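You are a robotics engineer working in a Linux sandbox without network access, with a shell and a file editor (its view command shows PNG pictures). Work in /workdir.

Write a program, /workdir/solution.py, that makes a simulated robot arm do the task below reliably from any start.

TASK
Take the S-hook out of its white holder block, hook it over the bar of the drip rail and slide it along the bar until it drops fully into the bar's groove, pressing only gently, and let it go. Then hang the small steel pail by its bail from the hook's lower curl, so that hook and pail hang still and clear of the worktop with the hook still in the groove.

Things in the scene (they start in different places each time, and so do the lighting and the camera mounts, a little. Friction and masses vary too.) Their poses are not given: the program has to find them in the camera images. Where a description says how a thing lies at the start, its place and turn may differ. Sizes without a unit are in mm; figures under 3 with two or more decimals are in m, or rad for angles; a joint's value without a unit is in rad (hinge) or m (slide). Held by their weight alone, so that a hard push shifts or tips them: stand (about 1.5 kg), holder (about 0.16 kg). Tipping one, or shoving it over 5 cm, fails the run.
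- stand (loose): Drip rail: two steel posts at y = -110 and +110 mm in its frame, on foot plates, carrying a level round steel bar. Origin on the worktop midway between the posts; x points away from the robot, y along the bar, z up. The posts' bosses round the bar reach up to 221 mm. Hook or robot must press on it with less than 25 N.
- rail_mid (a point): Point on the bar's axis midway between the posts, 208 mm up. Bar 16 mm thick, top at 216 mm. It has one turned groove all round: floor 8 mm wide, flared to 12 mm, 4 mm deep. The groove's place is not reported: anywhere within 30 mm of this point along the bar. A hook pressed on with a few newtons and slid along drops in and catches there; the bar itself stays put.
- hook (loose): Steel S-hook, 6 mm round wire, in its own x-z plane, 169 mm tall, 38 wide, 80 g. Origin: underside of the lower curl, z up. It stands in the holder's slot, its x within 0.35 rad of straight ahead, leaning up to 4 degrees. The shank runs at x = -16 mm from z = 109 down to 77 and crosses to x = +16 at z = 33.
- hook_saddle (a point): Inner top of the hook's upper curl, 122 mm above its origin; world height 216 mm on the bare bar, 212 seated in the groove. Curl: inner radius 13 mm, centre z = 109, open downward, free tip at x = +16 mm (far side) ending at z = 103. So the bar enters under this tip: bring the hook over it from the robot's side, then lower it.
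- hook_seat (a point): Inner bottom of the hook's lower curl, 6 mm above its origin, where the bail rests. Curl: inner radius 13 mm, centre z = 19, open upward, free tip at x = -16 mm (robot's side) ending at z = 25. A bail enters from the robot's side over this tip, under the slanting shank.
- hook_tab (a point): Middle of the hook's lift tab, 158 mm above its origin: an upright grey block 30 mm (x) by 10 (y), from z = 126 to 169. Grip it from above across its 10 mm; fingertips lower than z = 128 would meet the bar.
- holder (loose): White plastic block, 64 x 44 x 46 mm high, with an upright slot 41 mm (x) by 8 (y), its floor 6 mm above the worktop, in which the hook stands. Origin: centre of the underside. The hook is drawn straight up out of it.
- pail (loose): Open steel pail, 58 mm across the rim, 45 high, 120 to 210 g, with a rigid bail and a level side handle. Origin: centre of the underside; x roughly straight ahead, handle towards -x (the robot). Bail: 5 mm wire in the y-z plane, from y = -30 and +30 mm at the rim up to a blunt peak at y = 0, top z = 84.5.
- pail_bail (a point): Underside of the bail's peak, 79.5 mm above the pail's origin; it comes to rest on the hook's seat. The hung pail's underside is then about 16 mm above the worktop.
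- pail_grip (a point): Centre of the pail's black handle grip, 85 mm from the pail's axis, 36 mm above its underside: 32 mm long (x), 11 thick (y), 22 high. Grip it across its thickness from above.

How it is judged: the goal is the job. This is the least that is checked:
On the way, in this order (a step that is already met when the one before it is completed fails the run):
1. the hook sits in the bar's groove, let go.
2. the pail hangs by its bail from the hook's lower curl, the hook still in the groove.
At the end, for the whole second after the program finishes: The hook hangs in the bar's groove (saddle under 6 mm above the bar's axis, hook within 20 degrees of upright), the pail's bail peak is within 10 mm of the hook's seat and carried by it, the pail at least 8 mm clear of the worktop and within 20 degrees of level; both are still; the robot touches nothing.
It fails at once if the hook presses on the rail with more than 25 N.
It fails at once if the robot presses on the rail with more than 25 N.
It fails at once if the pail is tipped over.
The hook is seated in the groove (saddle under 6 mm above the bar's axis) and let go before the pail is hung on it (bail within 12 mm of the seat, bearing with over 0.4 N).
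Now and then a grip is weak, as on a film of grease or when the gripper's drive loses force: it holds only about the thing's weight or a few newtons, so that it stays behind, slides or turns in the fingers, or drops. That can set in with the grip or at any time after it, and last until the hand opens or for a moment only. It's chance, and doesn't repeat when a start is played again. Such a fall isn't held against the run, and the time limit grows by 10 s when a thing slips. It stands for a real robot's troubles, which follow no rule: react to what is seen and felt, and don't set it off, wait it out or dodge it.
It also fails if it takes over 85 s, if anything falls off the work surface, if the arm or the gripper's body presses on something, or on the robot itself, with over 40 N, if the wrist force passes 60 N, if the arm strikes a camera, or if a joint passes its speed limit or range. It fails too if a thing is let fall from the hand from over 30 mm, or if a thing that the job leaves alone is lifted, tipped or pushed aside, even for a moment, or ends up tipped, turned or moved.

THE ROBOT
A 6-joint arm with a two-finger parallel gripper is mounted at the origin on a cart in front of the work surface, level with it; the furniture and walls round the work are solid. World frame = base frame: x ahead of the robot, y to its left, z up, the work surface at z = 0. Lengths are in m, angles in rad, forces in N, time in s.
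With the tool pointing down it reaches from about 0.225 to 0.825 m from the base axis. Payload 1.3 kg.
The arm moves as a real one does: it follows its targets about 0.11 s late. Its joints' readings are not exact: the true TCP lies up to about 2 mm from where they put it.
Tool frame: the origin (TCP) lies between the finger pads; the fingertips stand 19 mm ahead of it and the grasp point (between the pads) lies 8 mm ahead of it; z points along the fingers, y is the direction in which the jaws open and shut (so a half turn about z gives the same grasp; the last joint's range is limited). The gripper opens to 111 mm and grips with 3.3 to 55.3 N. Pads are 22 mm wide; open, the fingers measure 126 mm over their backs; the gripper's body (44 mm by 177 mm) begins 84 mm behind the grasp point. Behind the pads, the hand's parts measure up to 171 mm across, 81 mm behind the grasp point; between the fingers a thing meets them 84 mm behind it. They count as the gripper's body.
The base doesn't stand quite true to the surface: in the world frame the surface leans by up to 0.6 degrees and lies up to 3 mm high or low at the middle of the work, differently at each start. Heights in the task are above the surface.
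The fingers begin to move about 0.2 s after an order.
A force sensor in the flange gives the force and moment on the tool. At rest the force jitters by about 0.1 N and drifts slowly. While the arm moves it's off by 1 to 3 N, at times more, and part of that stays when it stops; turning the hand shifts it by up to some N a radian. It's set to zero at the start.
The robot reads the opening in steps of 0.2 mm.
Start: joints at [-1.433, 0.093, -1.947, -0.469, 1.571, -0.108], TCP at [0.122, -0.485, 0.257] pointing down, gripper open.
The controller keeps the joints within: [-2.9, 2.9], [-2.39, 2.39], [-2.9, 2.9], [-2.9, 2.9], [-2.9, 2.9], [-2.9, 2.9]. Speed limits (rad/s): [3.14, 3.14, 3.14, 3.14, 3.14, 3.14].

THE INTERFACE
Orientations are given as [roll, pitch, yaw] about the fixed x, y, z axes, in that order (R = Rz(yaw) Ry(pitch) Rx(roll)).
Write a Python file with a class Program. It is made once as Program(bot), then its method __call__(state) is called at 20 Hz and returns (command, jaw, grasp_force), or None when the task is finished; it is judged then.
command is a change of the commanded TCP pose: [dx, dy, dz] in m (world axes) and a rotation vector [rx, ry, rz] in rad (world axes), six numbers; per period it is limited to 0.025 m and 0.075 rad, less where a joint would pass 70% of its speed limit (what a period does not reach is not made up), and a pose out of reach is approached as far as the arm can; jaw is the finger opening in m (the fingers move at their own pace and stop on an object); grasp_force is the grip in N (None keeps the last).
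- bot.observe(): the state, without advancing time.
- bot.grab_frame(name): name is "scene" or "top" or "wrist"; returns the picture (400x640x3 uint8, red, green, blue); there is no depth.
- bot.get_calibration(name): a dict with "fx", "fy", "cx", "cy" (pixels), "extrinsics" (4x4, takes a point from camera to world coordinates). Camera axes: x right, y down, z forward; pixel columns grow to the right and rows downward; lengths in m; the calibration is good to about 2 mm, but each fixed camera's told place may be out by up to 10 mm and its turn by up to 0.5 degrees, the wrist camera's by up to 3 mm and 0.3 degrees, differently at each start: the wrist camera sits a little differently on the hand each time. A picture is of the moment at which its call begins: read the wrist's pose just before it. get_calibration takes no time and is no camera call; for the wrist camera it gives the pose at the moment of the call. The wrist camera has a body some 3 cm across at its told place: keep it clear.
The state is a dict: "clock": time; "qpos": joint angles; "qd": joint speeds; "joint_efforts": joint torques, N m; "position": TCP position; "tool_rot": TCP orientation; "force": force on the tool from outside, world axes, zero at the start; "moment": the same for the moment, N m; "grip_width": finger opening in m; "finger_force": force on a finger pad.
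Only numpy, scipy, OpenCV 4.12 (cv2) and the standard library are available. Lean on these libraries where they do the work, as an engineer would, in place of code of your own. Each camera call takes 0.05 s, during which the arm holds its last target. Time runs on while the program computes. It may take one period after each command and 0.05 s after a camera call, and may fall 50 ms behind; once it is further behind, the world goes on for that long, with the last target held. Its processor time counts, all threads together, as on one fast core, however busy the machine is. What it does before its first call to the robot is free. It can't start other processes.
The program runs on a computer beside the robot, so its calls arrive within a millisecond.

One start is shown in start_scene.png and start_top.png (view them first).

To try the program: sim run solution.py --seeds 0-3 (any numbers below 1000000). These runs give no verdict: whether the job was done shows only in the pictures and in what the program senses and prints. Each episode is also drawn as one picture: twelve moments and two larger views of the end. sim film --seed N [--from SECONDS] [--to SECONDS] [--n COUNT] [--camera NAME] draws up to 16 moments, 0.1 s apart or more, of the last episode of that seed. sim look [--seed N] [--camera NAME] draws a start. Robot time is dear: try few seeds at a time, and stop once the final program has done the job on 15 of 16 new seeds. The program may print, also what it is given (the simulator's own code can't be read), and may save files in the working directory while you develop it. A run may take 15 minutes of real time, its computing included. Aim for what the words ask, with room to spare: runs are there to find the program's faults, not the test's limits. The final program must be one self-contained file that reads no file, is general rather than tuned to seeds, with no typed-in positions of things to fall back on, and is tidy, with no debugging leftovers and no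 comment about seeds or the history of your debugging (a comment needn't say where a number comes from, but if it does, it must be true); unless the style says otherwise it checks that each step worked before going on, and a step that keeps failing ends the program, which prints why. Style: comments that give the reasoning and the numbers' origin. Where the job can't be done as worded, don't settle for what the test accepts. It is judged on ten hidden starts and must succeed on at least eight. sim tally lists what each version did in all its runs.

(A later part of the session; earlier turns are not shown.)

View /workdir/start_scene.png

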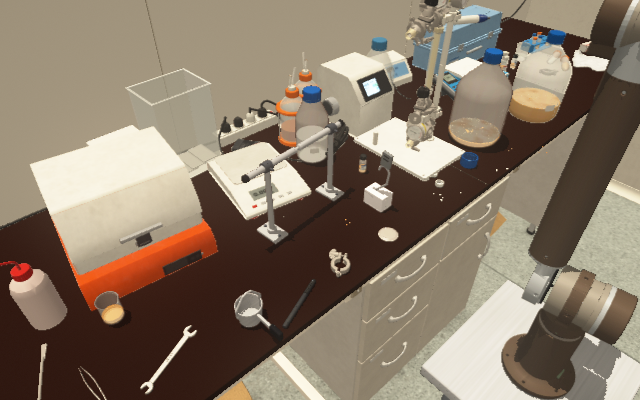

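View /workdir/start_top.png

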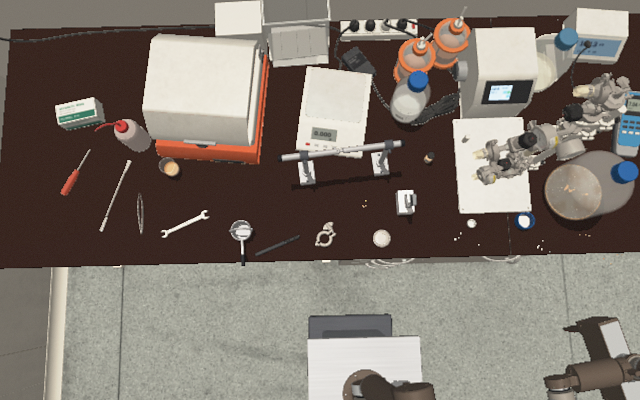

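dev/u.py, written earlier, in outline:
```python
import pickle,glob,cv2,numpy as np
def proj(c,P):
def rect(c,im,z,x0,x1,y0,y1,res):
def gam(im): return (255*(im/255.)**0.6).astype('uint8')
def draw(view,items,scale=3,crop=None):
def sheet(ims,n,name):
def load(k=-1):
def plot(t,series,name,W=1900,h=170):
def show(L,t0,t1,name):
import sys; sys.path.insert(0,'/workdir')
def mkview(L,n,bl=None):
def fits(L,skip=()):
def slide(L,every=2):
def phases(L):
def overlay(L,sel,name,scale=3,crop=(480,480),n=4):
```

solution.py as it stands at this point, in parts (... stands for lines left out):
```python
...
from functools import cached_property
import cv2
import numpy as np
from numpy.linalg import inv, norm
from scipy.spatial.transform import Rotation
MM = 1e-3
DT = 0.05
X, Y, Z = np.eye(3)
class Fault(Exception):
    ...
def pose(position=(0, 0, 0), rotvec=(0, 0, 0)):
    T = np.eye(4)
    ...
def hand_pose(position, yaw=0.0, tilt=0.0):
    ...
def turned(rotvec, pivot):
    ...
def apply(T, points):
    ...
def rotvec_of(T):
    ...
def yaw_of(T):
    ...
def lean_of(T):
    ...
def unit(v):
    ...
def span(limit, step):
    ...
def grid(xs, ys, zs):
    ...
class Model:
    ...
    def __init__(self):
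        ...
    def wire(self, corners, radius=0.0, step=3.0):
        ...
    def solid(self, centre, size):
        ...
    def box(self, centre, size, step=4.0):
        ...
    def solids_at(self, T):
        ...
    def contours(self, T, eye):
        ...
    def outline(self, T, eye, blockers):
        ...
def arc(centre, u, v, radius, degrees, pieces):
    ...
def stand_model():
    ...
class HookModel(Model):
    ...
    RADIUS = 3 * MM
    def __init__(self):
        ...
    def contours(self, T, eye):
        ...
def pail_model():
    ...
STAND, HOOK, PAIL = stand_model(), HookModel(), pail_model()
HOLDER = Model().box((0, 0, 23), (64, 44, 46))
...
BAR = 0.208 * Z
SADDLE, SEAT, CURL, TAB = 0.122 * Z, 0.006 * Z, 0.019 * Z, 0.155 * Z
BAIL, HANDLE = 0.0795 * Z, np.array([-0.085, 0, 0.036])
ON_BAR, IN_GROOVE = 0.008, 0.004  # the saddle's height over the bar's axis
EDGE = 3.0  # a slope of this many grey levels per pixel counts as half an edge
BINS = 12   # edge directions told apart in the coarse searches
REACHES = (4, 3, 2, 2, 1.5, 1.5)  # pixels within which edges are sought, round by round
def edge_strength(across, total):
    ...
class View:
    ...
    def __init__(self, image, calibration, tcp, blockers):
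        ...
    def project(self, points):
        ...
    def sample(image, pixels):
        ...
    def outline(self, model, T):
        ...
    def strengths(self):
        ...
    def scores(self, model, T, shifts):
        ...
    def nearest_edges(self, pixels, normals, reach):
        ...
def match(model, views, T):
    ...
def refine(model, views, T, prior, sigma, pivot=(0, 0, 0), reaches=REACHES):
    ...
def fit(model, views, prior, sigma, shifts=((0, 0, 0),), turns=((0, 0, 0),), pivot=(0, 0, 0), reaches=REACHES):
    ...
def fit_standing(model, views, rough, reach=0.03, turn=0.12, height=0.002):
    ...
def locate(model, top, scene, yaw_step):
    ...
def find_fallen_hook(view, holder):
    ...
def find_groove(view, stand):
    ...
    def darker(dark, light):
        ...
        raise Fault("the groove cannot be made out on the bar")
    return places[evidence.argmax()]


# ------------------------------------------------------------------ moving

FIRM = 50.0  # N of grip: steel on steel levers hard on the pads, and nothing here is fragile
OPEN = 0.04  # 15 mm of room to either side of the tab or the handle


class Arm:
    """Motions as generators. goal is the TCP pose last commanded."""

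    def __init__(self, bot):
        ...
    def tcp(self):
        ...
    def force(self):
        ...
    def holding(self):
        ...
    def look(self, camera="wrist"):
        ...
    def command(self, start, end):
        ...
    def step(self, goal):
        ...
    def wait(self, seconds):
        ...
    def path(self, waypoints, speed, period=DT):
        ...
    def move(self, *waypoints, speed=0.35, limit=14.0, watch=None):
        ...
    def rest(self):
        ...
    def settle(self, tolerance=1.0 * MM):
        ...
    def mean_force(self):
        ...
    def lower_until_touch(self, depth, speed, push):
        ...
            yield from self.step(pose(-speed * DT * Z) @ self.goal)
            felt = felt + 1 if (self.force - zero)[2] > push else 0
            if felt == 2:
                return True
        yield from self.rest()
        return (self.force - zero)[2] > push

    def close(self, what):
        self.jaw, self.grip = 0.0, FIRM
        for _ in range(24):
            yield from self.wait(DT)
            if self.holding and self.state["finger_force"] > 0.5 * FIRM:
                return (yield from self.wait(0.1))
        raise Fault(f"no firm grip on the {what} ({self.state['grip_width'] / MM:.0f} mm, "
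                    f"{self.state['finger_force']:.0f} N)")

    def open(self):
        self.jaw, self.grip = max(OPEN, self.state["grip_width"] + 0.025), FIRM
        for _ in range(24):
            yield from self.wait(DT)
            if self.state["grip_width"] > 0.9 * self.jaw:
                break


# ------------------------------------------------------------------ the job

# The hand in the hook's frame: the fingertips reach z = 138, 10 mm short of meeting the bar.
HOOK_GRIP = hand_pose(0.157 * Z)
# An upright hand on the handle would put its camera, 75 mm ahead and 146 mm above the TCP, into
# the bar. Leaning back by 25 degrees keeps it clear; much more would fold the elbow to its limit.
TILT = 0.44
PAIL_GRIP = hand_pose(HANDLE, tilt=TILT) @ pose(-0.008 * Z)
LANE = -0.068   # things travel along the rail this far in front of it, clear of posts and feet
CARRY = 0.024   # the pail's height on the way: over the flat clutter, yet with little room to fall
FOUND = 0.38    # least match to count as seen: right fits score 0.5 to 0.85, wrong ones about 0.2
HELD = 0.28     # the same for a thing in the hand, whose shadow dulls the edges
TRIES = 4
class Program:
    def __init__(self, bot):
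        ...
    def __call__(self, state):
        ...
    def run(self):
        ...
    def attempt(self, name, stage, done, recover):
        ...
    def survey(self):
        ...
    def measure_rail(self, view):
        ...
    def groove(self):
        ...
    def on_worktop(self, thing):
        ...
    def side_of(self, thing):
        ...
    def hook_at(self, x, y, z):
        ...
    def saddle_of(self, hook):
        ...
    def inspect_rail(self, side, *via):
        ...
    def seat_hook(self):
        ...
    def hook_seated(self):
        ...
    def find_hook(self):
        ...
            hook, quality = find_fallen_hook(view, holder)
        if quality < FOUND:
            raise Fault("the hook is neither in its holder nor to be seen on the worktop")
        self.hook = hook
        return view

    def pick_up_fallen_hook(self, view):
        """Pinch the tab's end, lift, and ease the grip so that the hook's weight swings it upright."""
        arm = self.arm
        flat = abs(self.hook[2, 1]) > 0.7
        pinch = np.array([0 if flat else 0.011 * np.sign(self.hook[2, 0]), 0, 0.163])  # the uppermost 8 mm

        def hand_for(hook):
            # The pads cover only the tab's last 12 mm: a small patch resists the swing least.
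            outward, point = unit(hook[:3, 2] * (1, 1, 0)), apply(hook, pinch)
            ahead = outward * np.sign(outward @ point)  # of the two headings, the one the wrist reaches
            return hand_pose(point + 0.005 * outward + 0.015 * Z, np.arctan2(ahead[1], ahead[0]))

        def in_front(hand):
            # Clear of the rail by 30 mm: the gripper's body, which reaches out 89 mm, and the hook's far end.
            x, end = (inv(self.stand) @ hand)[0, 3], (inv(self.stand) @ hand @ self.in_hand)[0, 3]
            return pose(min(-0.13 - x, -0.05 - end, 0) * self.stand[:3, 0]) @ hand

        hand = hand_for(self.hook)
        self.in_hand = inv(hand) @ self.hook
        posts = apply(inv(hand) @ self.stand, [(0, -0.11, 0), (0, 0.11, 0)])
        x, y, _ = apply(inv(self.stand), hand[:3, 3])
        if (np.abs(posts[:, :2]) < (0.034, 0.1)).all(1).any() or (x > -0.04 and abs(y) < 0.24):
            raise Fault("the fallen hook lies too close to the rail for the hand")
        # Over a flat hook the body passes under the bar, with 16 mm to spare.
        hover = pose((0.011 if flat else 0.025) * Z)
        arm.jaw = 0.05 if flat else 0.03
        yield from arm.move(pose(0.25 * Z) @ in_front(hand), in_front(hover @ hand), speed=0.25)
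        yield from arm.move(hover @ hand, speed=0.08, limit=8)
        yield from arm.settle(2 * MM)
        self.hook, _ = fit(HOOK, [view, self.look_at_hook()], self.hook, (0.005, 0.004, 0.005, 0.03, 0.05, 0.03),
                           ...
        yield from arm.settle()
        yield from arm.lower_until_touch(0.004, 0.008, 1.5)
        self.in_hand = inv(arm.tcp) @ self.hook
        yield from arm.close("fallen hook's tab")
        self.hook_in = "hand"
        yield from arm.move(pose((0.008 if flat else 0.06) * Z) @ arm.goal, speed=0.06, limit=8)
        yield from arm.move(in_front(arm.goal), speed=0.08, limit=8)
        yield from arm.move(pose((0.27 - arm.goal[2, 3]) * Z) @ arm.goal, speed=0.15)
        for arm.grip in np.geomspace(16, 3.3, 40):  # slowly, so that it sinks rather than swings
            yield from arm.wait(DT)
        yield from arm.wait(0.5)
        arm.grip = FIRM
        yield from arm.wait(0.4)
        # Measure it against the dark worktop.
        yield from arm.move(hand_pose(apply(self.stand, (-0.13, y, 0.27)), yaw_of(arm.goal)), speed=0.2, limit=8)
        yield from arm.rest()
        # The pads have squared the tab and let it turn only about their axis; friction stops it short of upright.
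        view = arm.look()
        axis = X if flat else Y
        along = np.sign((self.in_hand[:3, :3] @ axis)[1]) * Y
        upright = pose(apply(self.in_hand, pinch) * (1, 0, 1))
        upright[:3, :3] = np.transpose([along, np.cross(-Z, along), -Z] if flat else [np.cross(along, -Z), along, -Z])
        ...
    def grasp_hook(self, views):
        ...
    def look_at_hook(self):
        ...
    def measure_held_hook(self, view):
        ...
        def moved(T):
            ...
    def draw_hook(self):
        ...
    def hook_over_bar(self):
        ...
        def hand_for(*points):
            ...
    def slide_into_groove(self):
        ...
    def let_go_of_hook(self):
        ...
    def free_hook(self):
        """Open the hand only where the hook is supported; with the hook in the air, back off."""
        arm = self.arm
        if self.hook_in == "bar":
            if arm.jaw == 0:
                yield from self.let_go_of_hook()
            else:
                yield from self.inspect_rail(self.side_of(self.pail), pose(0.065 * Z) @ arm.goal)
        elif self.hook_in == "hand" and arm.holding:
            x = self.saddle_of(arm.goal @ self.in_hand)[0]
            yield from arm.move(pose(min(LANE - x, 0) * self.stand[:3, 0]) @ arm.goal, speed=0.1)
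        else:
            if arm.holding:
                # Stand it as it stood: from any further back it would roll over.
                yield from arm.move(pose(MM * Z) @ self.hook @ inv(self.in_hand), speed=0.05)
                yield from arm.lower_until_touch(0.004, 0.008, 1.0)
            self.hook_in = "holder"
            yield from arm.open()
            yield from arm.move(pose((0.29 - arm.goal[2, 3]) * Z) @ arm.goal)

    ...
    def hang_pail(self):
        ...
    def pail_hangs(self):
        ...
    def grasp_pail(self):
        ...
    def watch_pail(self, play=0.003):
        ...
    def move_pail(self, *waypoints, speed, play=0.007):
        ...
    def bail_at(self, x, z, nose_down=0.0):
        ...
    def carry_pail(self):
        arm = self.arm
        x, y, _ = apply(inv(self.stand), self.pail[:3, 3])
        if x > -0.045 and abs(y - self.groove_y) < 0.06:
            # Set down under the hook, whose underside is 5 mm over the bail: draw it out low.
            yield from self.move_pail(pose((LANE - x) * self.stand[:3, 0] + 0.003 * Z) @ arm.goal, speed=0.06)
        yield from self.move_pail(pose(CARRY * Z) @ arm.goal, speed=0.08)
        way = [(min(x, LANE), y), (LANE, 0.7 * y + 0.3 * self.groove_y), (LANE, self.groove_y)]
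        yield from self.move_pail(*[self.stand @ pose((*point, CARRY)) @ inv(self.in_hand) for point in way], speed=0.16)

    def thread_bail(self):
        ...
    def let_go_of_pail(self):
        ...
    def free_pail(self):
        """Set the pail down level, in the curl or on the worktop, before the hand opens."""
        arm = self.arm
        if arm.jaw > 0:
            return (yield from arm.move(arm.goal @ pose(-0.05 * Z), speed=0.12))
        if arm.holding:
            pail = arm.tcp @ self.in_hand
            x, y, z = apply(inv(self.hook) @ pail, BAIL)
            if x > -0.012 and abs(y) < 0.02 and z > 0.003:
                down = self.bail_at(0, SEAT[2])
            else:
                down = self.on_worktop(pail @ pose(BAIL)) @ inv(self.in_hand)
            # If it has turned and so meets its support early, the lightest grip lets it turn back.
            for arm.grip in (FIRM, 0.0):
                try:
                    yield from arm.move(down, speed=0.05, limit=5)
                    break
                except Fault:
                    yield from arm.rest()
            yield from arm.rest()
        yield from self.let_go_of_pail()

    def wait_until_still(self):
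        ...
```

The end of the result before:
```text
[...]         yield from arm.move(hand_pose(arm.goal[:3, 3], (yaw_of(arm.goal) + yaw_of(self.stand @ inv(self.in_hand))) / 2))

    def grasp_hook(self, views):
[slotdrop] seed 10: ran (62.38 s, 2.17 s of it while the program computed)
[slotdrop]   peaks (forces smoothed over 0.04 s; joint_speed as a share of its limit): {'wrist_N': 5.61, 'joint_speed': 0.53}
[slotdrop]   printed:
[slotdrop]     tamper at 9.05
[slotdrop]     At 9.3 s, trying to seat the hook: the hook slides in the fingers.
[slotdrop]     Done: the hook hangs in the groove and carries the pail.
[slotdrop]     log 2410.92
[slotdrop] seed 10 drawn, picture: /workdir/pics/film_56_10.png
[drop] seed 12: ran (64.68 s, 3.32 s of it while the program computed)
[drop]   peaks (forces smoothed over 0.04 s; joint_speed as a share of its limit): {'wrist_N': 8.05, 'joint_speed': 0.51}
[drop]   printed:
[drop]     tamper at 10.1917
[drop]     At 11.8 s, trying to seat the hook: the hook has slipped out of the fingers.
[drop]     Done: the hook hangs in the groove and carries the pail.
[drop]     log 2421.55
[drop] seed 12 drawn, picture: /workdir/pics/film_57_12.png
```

```bash
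cd /workdir; python3 - <<'E'
s=open('solution.py').read()
def rep(a,b):
    global s
    assert s.count(a)==1,a
    s=s.replace(a,b)
rep('''        """Pinch the tab's end, lift, and ease the grip so that the hook's weight swings it upright."""''',
'''        """Pinch the tab's end from above, lift the hook clear of the rail, and let it swing upright."""''')
rep('''        pinch = np.array([0 if flat else 0.011 * np.sign(self.hook[2, 0]), 0, 0.163])  # the uppermost 8 mm
''','''        # On edge, the pads take only the tab's uppermost 8 mm.
        pinch = np.array([0 if flat else 0.011 * np.sign(self.hook[2, 0]), 0, 0.163])
''')
rep("with 16 mm to spare.","with only some 16 mm to spare.")
rep('''        yield from arm.move(pose((0.27 - arm.goal[2, 3]) * Z) @ arm.goal, speed=0.15)
        for arm.grip''','''        yield from arm.move(pose((0.27 - arm.goal[2, 3]) * Z) @ arm.goal, speed=0.15)
        yield from self.swing_hook_upright(pinch, flat)

    def swing_hook_upright(self, pinch, flat):
        """Ease the grip until the hook's weight turns it about the pinch, then measure how it hangs."""
        arm = self.arm
        for arm.grip''')
rep('''        # Measure it against the dark worktop.
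        yield from arm.move(hand_pose(apply(self.stand, (-0.13, y, 0.27)), yaw_of(arm.goal)), speed=0.2, limit=8)
''','''        # It shows best against the dark worktop.
        y = (inv(self.stand) @ arm.goal)[1, 3]
        yield from arm.move(hand_pose(apply(self.stand, (-0.13, y, 0.27)), yaw_of(arm.goal)), speed=0.2, limit=8)
''')
open('solution.py','w').write(s)
E
python3 -m pyflakes solution.py 2>&1 | head; awk 'length>125' solution.py; grep -n -i "seed\|debug\|todo" solution.py; md5sum solution.py
sim run solution.py --seeds 100-103 > r1.txt & sim run solution.py --seeds 104-107 > r2.txt; wait; cat r1.txt r2.txt
```

```text
            rough, _ = fit(HOOK, [view], lying, (1, 0.002, 1, 0.03, 10, 0.03), shifts, span(np.pi, 0.06)[:, None] * Y, middle)
447d696b0466f198fe79a60473ca8ff0  solution.py
seed 100: ran (40.48 s, 1.08 s of it while the program computed)
  peaks (forces smoothed over 0.04 s; joint_speed as a share of its limit): {'wrist_N': 6.7, 'joint_speed': 0.46}
  printed:
    Done: the hook hangs in the groove and carries the pail.
seed 101: ran (39.28 s, 0.92 s of it while the program computed)
  peaks (forces smoothed over 0.04 s; joint_speed as a share of its limit): {'wrist_N': 4.14, 'joint_speed': 0.46}
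  printed:
    Done: the hook hangs in the groove and carries the pail.
seed 102: ran (38.86 s, 1.06 s of it while the program computed)
  peaks (forces smoothed over 0.04 s; joint_speed as a share of its limit): {'wrist_N': 6.94, 'joint_speed': 0.46}
  printed:
    Done: the hook hangs in the groove and carries the pail.
seed 103: ran (39.76 s, 0.91 s of it while the program computed)
  peaks (forces smoothed over 0.04 s; joint_speed as a share of its limit): {'wrist_N': 4.2, 'joint_speed': 0.54}
  printed:
    Done: the hook hangs in the groove and carries the pail.
seed 100 drawn, picture: /workdir/pics/film_65_100.png
seed 101 drawn, picture: /workdir/pics/film_65_101.png
seed 102 drawn, picture: /workdir/pics/film_65_102.png
seed 103 drawn, picture: /workdir/pics/film_65_103.png
4 run
seed 104: ran (40.22 s, 0.82 s of it while the program computed)
  peaks (forces smoothed over 0.04 s; joint_speed as a share of its limit): {'wrist_N': 5.71, 'joint_speed': 0.47}
  printed:
    Done: the hook hangs in the groove and carries the pail.
seed 105: ran (39.13 s, 0.98 s of it while the program computed)
  peaks (forces smoothed over 0.04 s; joint_speed as a share of its limit): {'wrist_N': 4.67, 'joint_speed': 0.47}
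  printed:
    Done: the hook hangs in the groove and carries the pail.
seed 106: stopped at 26.47 s: joint 6 passed its speed limit (26.47 s, 0.65 s of it while the program computed)
  peaks (forces smoothed over 0.04 s; joint_speed as a share of its limit): {'wrist_N': 5.47, 'joint_speed': 1.17}
  printed:
    At 24.4 s, trying to hang the pail: the pail slips in the fingers.
seed 107: ran (39.0 s, 0.95 s of it while the program computed)
  peaks (forces smoothed over 0.04 s; joint_speed as a share of its limit): {'wrist_N': 3.87, 'joint_speed': 0.47}
  printed:
    Done: the hook hangs in the groove and carries the pail.
seed 104 drawn, picture: /workdir/pics/film_64_104.png
seed 105 drawn, picture: /workdir/pics/film_64_105.png
seed 106 drawn, picture: /workdir/pics/film_64_106.png
seed 107 drawn, picture: /workdir/pics/film_64_107.png
4 run
```

```bash
cd /workdir; sim film --seed 106 --from 23.4 --to 26.5 --n 16 --camera wrist; ls -t pics | head -2
```

View /workdir/pics/film_64_106.png

```text
picture: /workdir/pics/part_2_106.png
part_2_106.png
film_65_103.png
```

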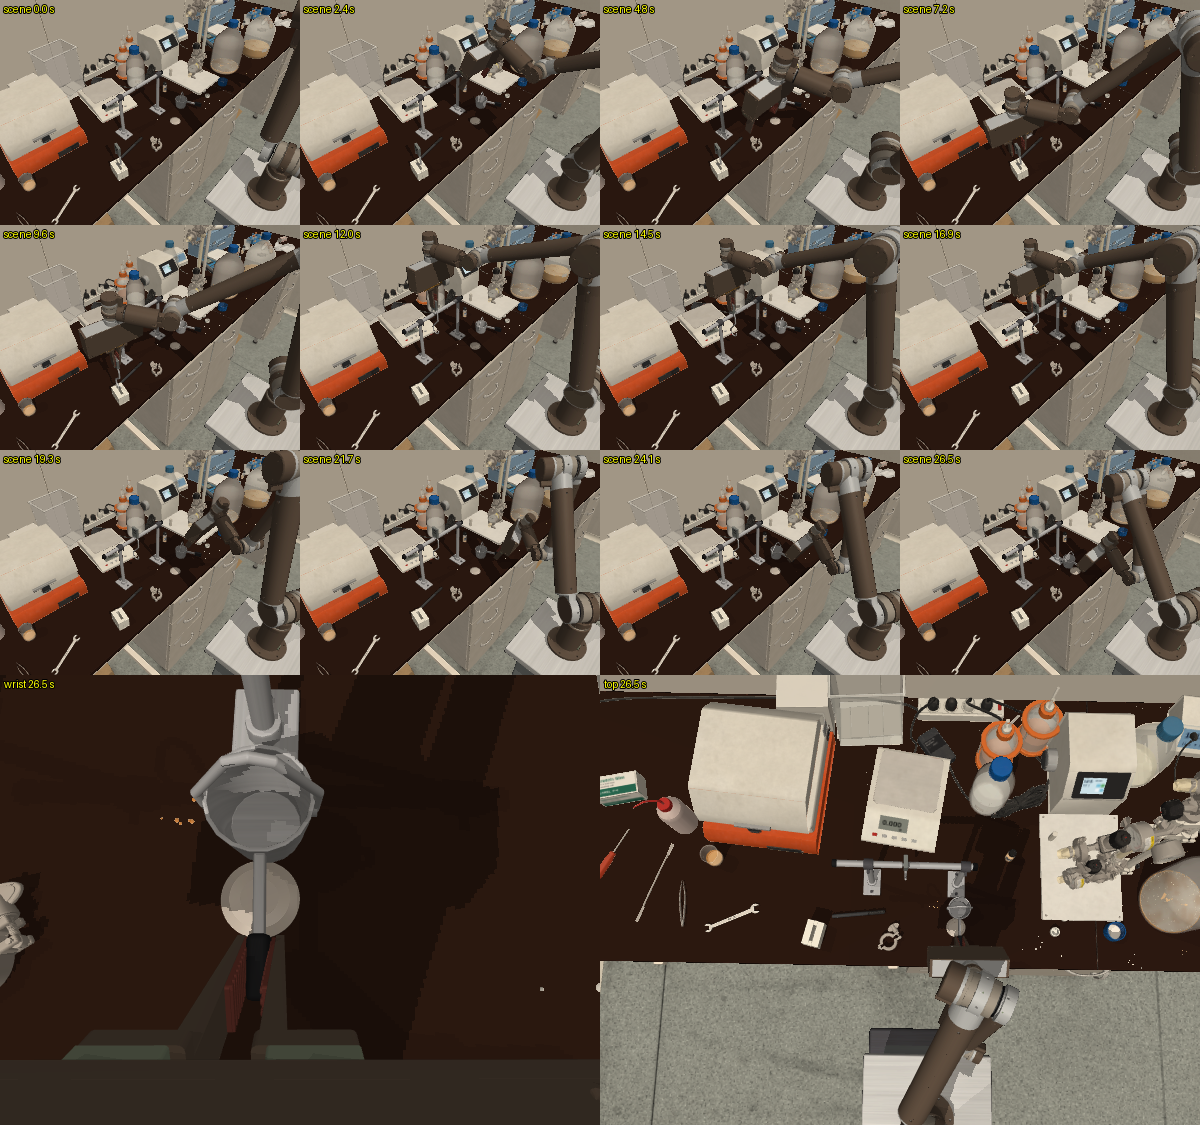

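View /workdir/pics/part_2_106.png

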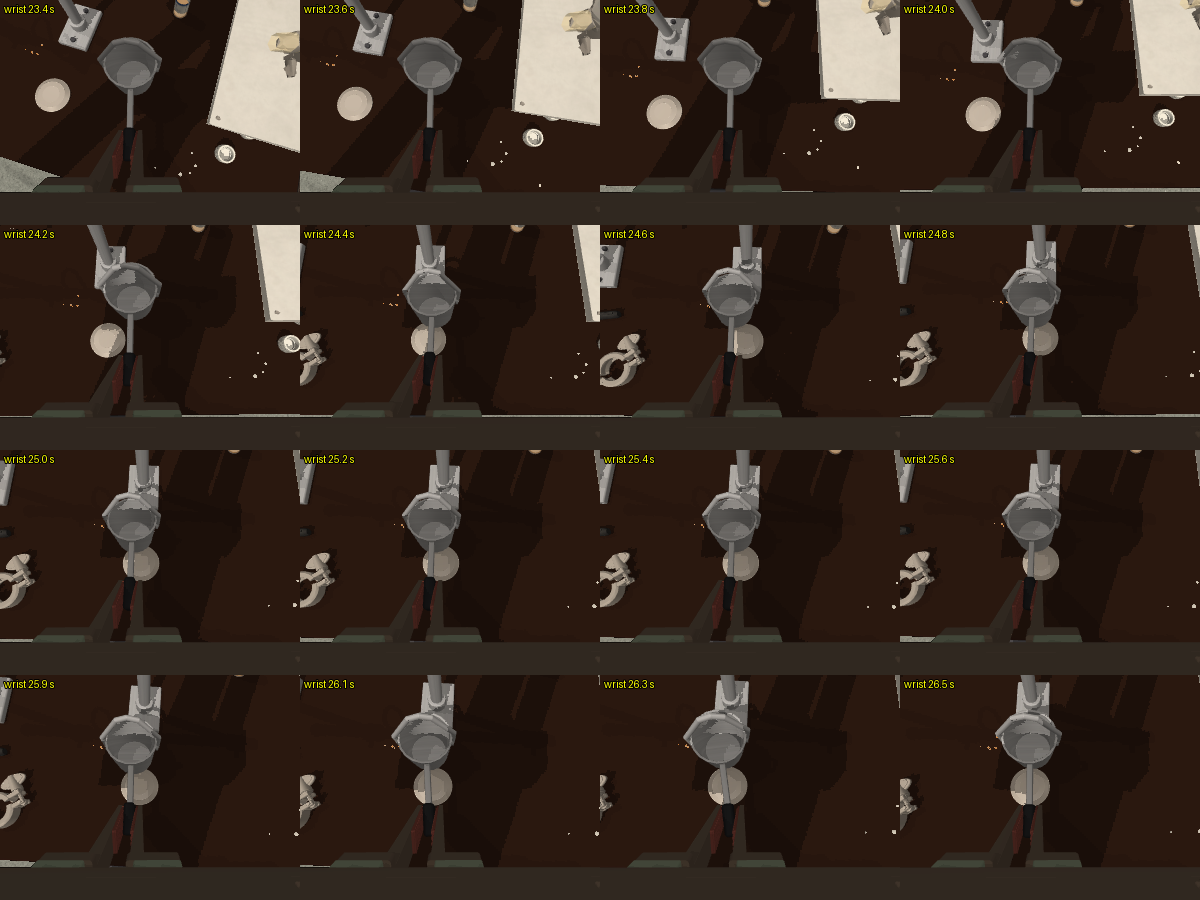

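```bash
cd /workdir; . dev/t.sh; C="('carry_pail',lambda s:(inv(s.stand)@s.arm.tcp)[1,3]>-0.15,0,3.3,9)"; t weakold 106 "$C"
python3 - <<'E'
s=open('solution.py').read()
def rep(a,b):
    global s
    assert s.count(a)==1,a
    s=s.replace(a,b)
a=s.index("    def close(self, what):"); b=s.index("# ------------------------------------------------------------------ the job")
s=s[:a]+'''    def tighten(self):
        """By degrees: a thing askew between the pads would snap square and jerk the last joint."""
        for self.grip in np.geomspace(self.grip, FIRM, 8):
            yield from self.wait(DT)

    def close(self, what):
        self.jaw, self.grip = 0.0, SOFT
        for _ in range(24):
            yield from self.wait(DT)
            if self.holding and self.state["finger_force"] > 0.5 * SOFT:
                break
        yield from self.tighten()
        yield from self.wait(0.1)
        if not self.holding or self.state["finger_force"] < 0.5 * FIRM:
            raise Fault(f"no firm grip on the {what} ({self.state['grip_width'] / MM:.0f} mm, "
                        f"{self.state['finger_force']:.0f} N)")

    def open(self):
        """A new force acts at once, the order to open 0.2 s later; so the force is not raised before."""
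        self.jaw, self.grip = max(OPEN, self.state["grip_width"] + 0.025), min(self.grip, SOFT)
        yield from self.wait(0.3)
        self.grip = FIRM
        for _ in range(20):
            yield from self.wait(DT)
            if self.state["grip_width"] > 0.9 * self.jaw:
                break


'''+s[b:]
rep('''OPEN = 0.04 ''','''SOFT = 15.0  # N of grip as the pads meet or leave a thing
OPEN = 0.04 ''')
rep('''        arm.grip = FIRM
        yield from arm.wait(0.4)
''','''        yield from arm.tighten()
''')
rep('''        if arm.holding:
            pail = arm.tcp @ self.in_hand
''','''        if arm.holding:
            yield from arm.rest()  # going back to where the slip began would twist the handle in the fingers
            pail = arm.tcp @ self.in_hand
''')
rep("for point in way], speed=0.16)","for point in way], speed=0.12)")
rep('''            rough, _ = fit(HOOK, [view], lying, (1, 0.002, 1, 0.03, 10, 0.03), shifts, span(np.pi, 0.06)[:, None] * Y, middle)
''','''            headings = span(np.pi, 0.06)[:, None] * Y
            rough, _ = fit(HOOK, [view], lying, (1, 0.002, 1, 0.03, 10, 0.03), shifts, headings, middle)
''')
open('solution.py','w').write(s)
E
t weaknew 106 "$C"
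```

```text
[weakold] seed 106: ran (59.55 s, 1.9 s of it while the program computed)
[weakold]   peaks (forces smoothed over 0.04 s; joint_speed as a share of its limit): {'wrist_N': 4.85, 'joint_speed': 0.87}
[weakold]   printed:
[weakold]     tamper at 24.6583
[weakold]     At 24.8 s, trying to hang the pail: the pail slips in the fingers.
[weakold]     At 35.2 s, trying to hang the pail: the pail slips in the fingers.
[weakold]     Done: the hook hangs in the groove and carries the pail.
[weakold]     log 3175.23
[weakold] seed 106 drawn, picture: /workdir/pics/film_66_106.png
[weaknew] seed 106: ran (37.29 s, 0.99 s of it while the program computed)
[weaknew]   peaks (forces smoothed over 0.04 s; joint_speed as a share of its limit): {'wrist_N': 4.75, 'joint_speed': 0.53}
[weaknew]   printed:
[weaknew]     tamper at 25.6333
[weaknew]     At 25.7 s, trying to hang the pail: the pail slips in the fingers.
[weaknew]     At 31.7 s, trying to hang the pail: the pail is not to be seen standing.
[weaknew]     At 33.4 s, trying to hang the pail: the pail is not to be seen standing.
[weaknew]     At 35.1 s, trying to hang the pail: the pail is not to be seen standing.
[weaknew]     Stopped: could not hang the pail in 4 tries.
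[weaknew]     log 3278.88
[weaknew] seed 106 drawn, picture: /workdir/pics/film_67_106.png
```

```bash
cd /workdir/dev; python3 - <<'E'
from u import *
import solution as S
for k in ('3175.23','3278.88'):
  L=load(k);phases(L)
  for f in L['fits']:
    if f[0]>24 and (f[1]!='watch_pail' or f[0]<26 or 34<f[0]<36): print(f'{f[0]:5.1f} {f[1]:20s} {f[2]:6s} {str(f[3]):14s} q={f[5]:.2f}',f[6])
overlay(L,lambda f:f[0]>25.6 and f[2]=='PAIL','/workdir/pics/o.png',2,(600,600),3)
for s in L['steps'][::2]:
    if 25<s[0]['clock']<30: print(round(s[0]['clock'],2),s[1][1:] if s[1] else 0,round(s[0]['finger_force'],1),round(s[0]['grip_width']*1e3,1),np.array(s[0]['force']),np.array(s[0]['position'])*1e3,s[2][:3,3]*1e3,s[3][3:])
E
```

View /workdir/pics/o.png

```text
0.0 survey | 3.9 find_hook | 5.1 grasp_hook | 8.0 draw_hook | 9.6 hook_over_bar | 13.6 slide_into_groove | 16.2 let_go_of_hook | 18.2 grasp_pail | 22.8 carry_pail | 24.8 free_pail | 29.4 grasp_pail | 33.4 carry_pail | 35.2 free_pail | 39.5 grasp_pail | 43.8 carry_pail | 45.1 thread_bail | 52.5 let_go_of_pail | 55.6 wait_until_still | 58.0 
 24.1 watch_pail           PAIL   [24]           q=0.51 [ 0.4 -0.2  0.2  0.1 -0.2  0.1]
 24.2 watch_pail           PAIL   [25]           q=0.51 [ 0.4 -0.2  0.3  0.1 -0.3  0.2]
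 24.3 watch_pail           PAIL   [26]           q=0.51 [ 0.4 -0.2  0.4  0.1 -0.3  0.1]
 24.4 watch_pail           PAIL   [27]           q=0.51 [ 0.3 -0.1  0.1  0.1 -0.1  0.2]
 24.5 watch_pail           PAIL   [28]           q=0.48 [ 0.3 -0.2 -0.1  0.1  0.   0.2]
 24.6 watch_pail           PAIL   [29]           q=0.46 [ 0.2 -0.2 -0.1  0.1 -0.   0.1]
 24.7 watch_pail           PAIL   [30]           q=0.48 [ 0.4 -0.2  0.   0.1 -0.   0.1]
 24.8 watch_pail           PAIL   [31]           q=0.47 [-4.1 -0.1 -8.8  0.1  6.   0.1]
 29.4 measure_rail         STAND  [33]           q=0.72 [584.2  42.2   2.7   0.3  -0.3  -0.8]
 29.4 inspect_rail         HOOK   [33]           q=0.81 [-0.2 -1.   3.9  0.1 -1.2  1.2]
 29.4 let_go_of_pail       PAIL   [32, 33]       q=0.50 [ -57.4 -148.1 -124.3    1.8    3.1    2.9]
 30.9 grasp_pail           PAIL   [34]           q=0.40 [ -59.1 -147.7 -128.3   -0.    -0.     3.8]
 31.8 grasp_pail           PAIL   [34, 35]       q=0.34 [ -59.6 -147.4 -128.2    0.     0.1    2.3]
 33.4 grasp_pail           PAIL   [36]           q=0.39 [ -59.3 -146.2 -128.1   -0.1    0.1    2. ]
 34.1 watch_pail           PAIL   [43]           q=0.37 [ 0.3 -0.8  0.2 -0.2 -0.2 -1.3]
 34.2 watch_pail           PAIL   [44]           q=0.37 [ 0.8 -0.9  0.9 -0.2 -0.7 -1.4]
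 34.3 watch_pail           PAIL   [45]           q=0.39 [ 0.1 -0.8 -0.2 -0.2  0.1 -1.3]
 34.4 watch_pail           PAIL   [46]           q=0.37 [ 0.3 -0.8 -0.3 -0.2  0.2 -1.3]
 34.5 watch_pail           PAIL   [47]           q=0.39 [ 0.6 -0.9  0.3 -0.2 -0.3 -1.3]
 34.6 watch_pail           PAIL   [48]           q=0.41 [-2.8 -0.9 -6.2 -0.1  4.1 -1.5]
 34.7 watch_pail           PAIL   [49]           q=0.38 [-2.6 -0.8 -5.6 -0.1  3.7 -1.4]
 34.8 watch_pail           PAIL   [50]           q=0.37 [-2.5 -0.8 -5.6 -0.1  3.7 -1.4]
 34.9 watch_pail           PAIL   [51]           q=0.38 [-2.7 -0.8 -6.  -0.1  4.  -1.4]
 35.0 watch_pail           PAIL   [52]           q=0.37 [-2.5 -0.9 -5.4 -0.1  3.6 -1.4]
 35.1 watch_pail           PAIL   [53]           q=0.36 [-2.7 -0.8 -5.9 -0.1  3.9 -1.4]
 35.2 watch_pail           PAIL   [54]           q=0.37 [-3.4 -0.6 -7.9 -0.1  5.3 -1.3]
 39.5 measure_rail         STAND  [56]           q=0.76 [584.3  42.2   2.7   0.4  -0.3  -0.8]
 39.5 inspect_rail         HOOK   [56]           q=0.81 [-0.2 -0.8  3.9  0.1 -1.2  1.3]
 39.5 let_go_of_pail       PAIL   [55, 56]       q=0.56 [ -75.7  -19.1 -128.8   -0.4   -0.3    3.8]
 41.1 grasp_pail           PAIL   [57]           q=0.65 [ -76.1  -19.4 -128.9   -0.     0.     3.5]
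 42.2 grasp_pail           PAIL   [57, 58]       q=0.63 [ -75.7  -19.7 -129.     0.    -0.     3.4]
 43.8 grasp_pail           PAIL   [59]           q=0.56 [ -75.2  -19.6 -129.     0.1   -0.     4.2]
 46.2 measure_rail         STAND  [81]           q=0.63 [584.7  40.5   2.5   0.4  -0.3  -0.8]
 48.6 measure_rail         STAND  [92]           q=0.66 [584.5  40.6   2.7   0.4  -0.3  -0.8]
 48.6 thread_bail          HOOK   [92]           q=0.85 [-0.2 -0.8  3.9 -0.  -1.1  0.9]
 55.6 measure_rail         STAND  [122]          q=0.75 [584.3  42.2   2.4   0.4  -0.3  -0.8]
 55.6 inspect_rail         HOOK   [122]          q=0.68 [-0.  -0.7  3.9  0.3 -0.7  1. ]
 55.6 let_go_of_pail       PAIL   [121, 122]     q=0.53 [   0.9   -1.8 -109.1    0.2   -0.4    0.7]
0.0 survey | 3.9 find_hook | 5.1 grasp_hook | 8.4 draw_hook | 9.9 hook_over_bar | 13.8 slide_into_groove | 16.4 let_go_of_hook | 18.4 grasp_pail | 23.5 carry_pail | 25.7 free_pail | 30.4 grasp_pail | 31.7 free_pail | 32.6 grasp_pail | 33.4 free_pail | 34.3 grasp_pail | 35.1 free_pail | 36.0 
 24.0 watch_pail           PAIL   [16]           q=0.52 [ 0.9 -0.5  1.  -0.  -0.2  0. ]
 24.1 watch_pail           PAIL   [17]           q=0.53 [ 0.8 -0.4  0.9 -0.  -0.1  0.1]
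 24.2 watch_pail           PAIL   [18]           q=0.51 [ 0.8 -0.5  1.1 -0.  -0.3  0. ]
 24.3 watch_pail           PAIL   [19]           q=0.52 [ 0.9 -0.5  1.1 -0.  -0.2  0. ]
 24.4 watch_pail           PAIL   [20]           q=0.53 [ 0.8 -0.5  1.2 -0.  -0.3  0. ]
 24.5 watch_pail           PAIL   [21]           q=0.52 [ 0.8 -0.4  0.9 -0.  -0.1  0.1]
 24.6 watch_pail           PAIL   [22]           q=0.50 [ 0.9 -0.5  1.2 -0.  -0.3  0. ]
 24.7 watch_pail           PAIL   [23]           q=0.51 [ 0.8 -0.5  0.8 -0.  -0.   0.1]
 24.8 watch_pail           PAIL   [24]           q=0.50 [ 0.9 -0.5  1.1 -0.  -0.2  0. ]
 24.9 watch_pail           PAIL   [25]           q=0.51 [ 0.8 -0.5  0.9 -0.  -0.1  0. ]
 25.0 watch_pail           PAIL   [26]           q=0.50 [ 0.9 -0.5  1.1 -0.  -0.3  0. ]
 25.1 watch_pail           PAIL   [27]           q=0.50 [ 0.9 -0.5  1.2 -0.  -0.4  0. ]
 25.2 watch_pail           PAIL   [28]           q=0.50 [ 0.9 -0.4  1.1 -0.  -0.2  0. ]
 25.3 watch_pail           PAIL   [29]           q=0.48 [ 0.8 -0.5  0.6 -0.   0.1  0. ]
 25.4 watch_pail           PAIL   [30]           q=0.47 [ 1.  -0.5  1.2 -0.  -0.3  0.1]
 25.5 watch_pail           PAIL   [31]           q=0.47 [ 1.  -0.5  1.1 -0.  -0.2  0. ]
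 25.6 watch_pail           PAIL   [32]           q=0.47 [ 0.8 -0.5  0.9 -0.1 -0.1  0. ]
 25.7 watch_pail           PAIL   [33]           q=0.45 [-3.2 -0.3 -7.6 -0.1  5.8 -0. ]
 30.4 measure_rail         STAND  [35]           q=0.72 [584.3  42.1   2.4   0.3  -0.3  -0.8]
 30.4 inspect_rail         HOOK   [35]           q=0.81 [-0.1 -0.5  3.9  0.2 -1.6  1.9]
 30.4 let_go_of_pail       PAIL   [34, 35]       q=0.51 [ -58.4 -143.  -125.3    1.3    5.1    0.1]
 31.7 grasp_pail           PAIL   [36]           q=0.38 [ -61.  -143.1 -128.1   -0.     0.     1. ]
 33.4 grasp_pail           PAIL   [37]           q=0.37 [ -61.  -143.  -128.1   -0.     0.     1. ]
 35.1 grasp_pail           PAIL   [38]           q=0.38 [ -61.1 -142.9 -128.    -0.     0.     1. ]
25.03 (0.0, np.float64(50.0)) 50.0 10.7 [-2.5 -2.7 -3. ] [ 426.2 -171.1   71.3] [ 424.1 -145.    67.6] ['carry_pail', 'move_pail', 'move', 'step']
25.23 (0.0, np.float64(50.0)) 50.0 10.7 [-2.2 -3.3 -2.6] [ 425.5 -149.5   71.5] [ 424.4 -121.    67.8] ['carry_pail', 'move_pail', 'move', 'step']
25.43 (0.0, np.float64(50.0)) 50.0 10.7 [-2.3 -2.5 -3.1] [ 425.7 -123.5   70.2] [424.8 -97.   67.9] ['carry_pail', 'move_pail', 'move', 'step']
25.63 (0, 3.3) 50.0 10.7 [-2.3 -2.6 -2.3] [425.6 -98.4  69.1] [425.1 -73.   68. ] ['carry_pail', 'move_pail', 'move', 'step']
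25.83 (0, 3.3) 3.4 11.9 [-3.  -1.5 -1.4] [426.2 -75.1  69.8] [425.1 -73.   68. ] ['rest', 'wait', 'step']
25.93 (0, 3.3) 3.4 12.1 [-2.6 -3.3 -1.4] [425.8 -73.2  69.2] [425.1 -73.   68. ] ['rest', 'wait', 'step']
26.03 (0, 3.3) 3.3 11.7 [-2.8 -3.3 -1.3] [425.3 -74.3  68.7] [425.1 -73.   68. ] ['rest', 'wait', 'step']
26.13 (0, 3.3) 3.3 11.3 [-2.8 -3.7 -1.7] [424.6 -75.8  68.1] [425.1 -73.   68. ] ['rest', 'wait', 'step']
26.23 (0, 3.3) 3.4 11.5 [-3.  -3.7 -1.7] [424.5 -75.   68. ] [425.1 -73.   67.7] ['move', 'step']
26.33 (0, 3.3) 3.4 11.7 [-4.  -3.6 -0.9] [424.3 -74.2  67.6] [425.1 -73.2  65.7] ['move', 'step']
26.43 (0, 3.3) 3.4 11.9 [-4.7 -3.2  0.3] [424.2 -73.5  66.4] [425.  -73.5  61.7] ['move', 'step']
26.53 (0, 3.3) 3.3 11.9 [-4.5 -3.5  0.2] [423.9 -73.1  63.1] [424.9 -73.9  56.8] ['move', 'step']
26.63 (0, 3.3) 3.3 11.5 [-4.5 -4.2  0.8] [423.4 -72.9  58.6] [424.8 -74.4  51.9] ['move', 'step']
26.73 (0, 3.3) 3.3 11.1 [-4.2 -3.3  0.7] [422.8 -72.6  53.2] [424.7 -74.7  47.5] ['move', 'step']
26.83 (0, 3.3) 3.3 10.9 [-5.2 -2.2  1.1] [423.  -72.3  48.5] [424.7 -75.   44.8] ['move', 'step']
26.93 (0, 3.3) 3.3 10.9 [-5.1 -2.4  1.1] [423.4 -72.2  45.2] [424.6 -75.   44.1] ['move', 'step']
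27.03 (0, 3.3) 3.3 10.9 [-5.4 -2.4  1.3] [423.8 -72.4  43.7] [424.6 -75.   44. ] ['rest', 'wait', 'step']
27.13 (0, 3.3) 3.3 10.9 [-5.3 -2.1  1. ] [424.2 -72.5  43.6] [424.6 -75.   44. ] ['rest', 'wait', 'step']
27.23 (0.04, 15.0) 3.3 10.9 [-5.  -2.   1.1] [424.4 -72.6  43.6] [424.6 -75.   44. ] ['let_go_of_pail', 'open', 'wait', 'step']
27.33 (0.04, 15.0) 15.0 10.9 [-4.8 -2.   1.4] [424.4 -72.5  43.6] [424.6 -75.   44. ] ['let_go_of_pail', 'open', 'wait', 'step']
27.43 (0.04, 15.0) 15.0 10.9 [-5.1 -2.   1.1] [424.4 -72.4  43.6] [424.6 -75.   44. ] ['let_go_of_pail', 'open', 'wait', 'step']
27.53 (0.04, 50.0) 0.0 20.8 [-3.  -2.3 -0.2] [425.4 -72.7  43.8] [424.6 -75.   44. ] ['let_go_of_pail', 'open', 'wait', 'step']
27.63 (0.04, 50.0) 0.0 35.4 [-2.8 -2.4 -0.4] [425.4 -73.   43.8] [424.6 -75.   44. ] ['let_go_of_pail', 'open', 'wait', 'step']
27.73 (0.04, 50.0) 0.0 39.4 [-2.6 -2.2 -0.6] [425.3 -73.5  43.8] [424.3 -75.   44.8] ['let_go_of_pail', 'move', 'step']
27.83 (0.04, 50.0) 0.0 40.0 [-2.9 -2.4 -0.8] [425.1 -74.2  43.7] [422.2 -75.   49. ] ['let_go_of_pail', 'move', 'step']
27.93 (0.04, 50.0) 0.0 40.0 [-2.6 -3.1 -1.7] [424.6 -75.   45. ] [418.1 -75.   57.7] ['let_go_of_pail', 'move', 'step']
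28.03 (0.04, 50.0) 0.0 40.0 [-3.1 -2.5 -1.9] [421.8 -75.6  51.9] [413.1 -74.9  68.4] ['let_go_of_pail', 'move', 'step']
28.13 (0.04, 50.0) 0.0 40.0 [-2.5 -1.7 -1.6] [416.2 -75.3  61.7] [407.9 -74.9  79.2] ['let_go_of_pail', 'move', 'step']
28.23 (0.04, 50.0) 0.0 40.0 [-2.  -2.  -1.1] [410.6 -74.9  72.4] [402.8 -74.8  90. ] ['let_go_of_pail', 'move', 'step']
28.33 (0.04, 50.0) 0.0 40.0 [-2.4 -2.5 -1.4] [405.4 -74.9  83.3] [398.2 -74.8  99.6] ['let_go_of_pail', 'move', 'step']
28.43 (0.04, 50.0) 0.0 40.0 [-2.8 -3.2 -1.3] [400.7 -74.9  93.8] [395.5 -74.8 105.4] ['let_go_of_pail', 'move', 'step']
28.53 (0.04, 50.0) 0.0 40.0 [-3.2 -3.2 -0.7] [397.3 -74.8 101.6] [394.6 -74.7 107.1] ['let_go_of_pail', 'move', 'step']
28.63 (0.04, 50.0) 0.0 40.0 [-2.6 -2.7 -0.7] [395.3 -74.7 105.2] [394.6 -74.7 107.2] ['let_go_of_pail', 'rest', 'wait', 'step']
28.73 (0.04, 50.0) 0.0 40.0 [-2.6 -2.1 -1. ] [394.6 -74.4 106.1] [394.6 -74.7 107.2] ['let_go_of_pail', 'rest', 'wait', 'step']
28.83 (0.04, 50.0) 0.0 40.0 [-2.6 -2.5 -1.1] [394.3 -74.3 106.3] [394.7 -74.7 107.5] ['let_go_of_pail', 'inspect_rail', 'move', 'step']
28.98 (0.04, 50.0) 0.0 40.0 [-2.6 -2.5 -1. ] [394.2 -74.2 106.6] [396.2 -73.6 112.2] ['let_go_of_pail', 'inspect_rail', 'move', 'step']
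29.08 (0.04, 50.0) 0.0 40.0 [-2.9 -2.6 -1.4] [393.2 -73.8 108.4] [400.6 -70.3 126.4] ['let_go_of_pail', 'inspect_rail', 'move', 'step']
29.18 (0.04, 50.0) 0.0 40.0 [-3.  -3.  -1.9] [394.3 -74.5 117.1] [407.4 -65.3 148. ] ['let_go_of_pail', 'inspect_rail', 'move', 'step']
29.28 (0.04, 50.0) 0.0 40.0 [-2.3 -2.7 -1.7] [400.1 -69.9 134.9] [414.7 -59.8 171.3] ['let_go_of_pail', 'inspect_rail', 'move', 'step']
29.38 (0.04, 50.0) 0.0 40.0 [-3.6 -2.8 -2.3] [407.3 -64.9 157.1] [422.  -54.4 194.6] ['let_go_of_pail', 'inspect_rail', 'move', 'step']
29.48 (0.04, 50.0) 0.0 40.0 [-3.1 -2.7 -1.3] [414.5 -59.3 180. ] [429.3 -49.  217.9] ['let_go_of_pail', 'inspect_rail', 'move', 'step']
29.58 (0.04, 50.0) 0.0 40.0 [-2.6 -2.3 -0.4] [421.7 -53.5 202.8] [436.6 -43.6 241.2] ['let_go_of_pail', 'inspect_rail', 'move', 'step']
29.68 (0.04, 50.0) 0.0 40.0 [-3.2 -2.5 -1.2] [428.9 -47.7 225.6] [443.6 -38.4 263.7] ['let_go_of_pail', 'inspect_rail', 'move', 'step']
29.78 (0.04, 50.0) 0.0 40.0 [-1.6 -1.8 -1. ] [436.2 -42.2 248.3] [449.  -34.4 280.9] ['let_go_of_pail', 'inspect_rail', 'move', 'step']
29.88 (0.04, 50.0) 0.0 40.0 [-2.1 -2.8 -0.9] [442.6 -36.7 268.3] [451.4 -32.6 288.6] ['let_go_of_pail', 'inspect_rail', 'move', 'step']
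29.98 (0.04, 50.0) 0.0 40.0 [-2.3 -1.9 -0.8] [446.5 -32.8 280.7] [451.8 -32.3 289.8] ['let_go_of_pail', 'inspect_rail', 'move', 'step']
```

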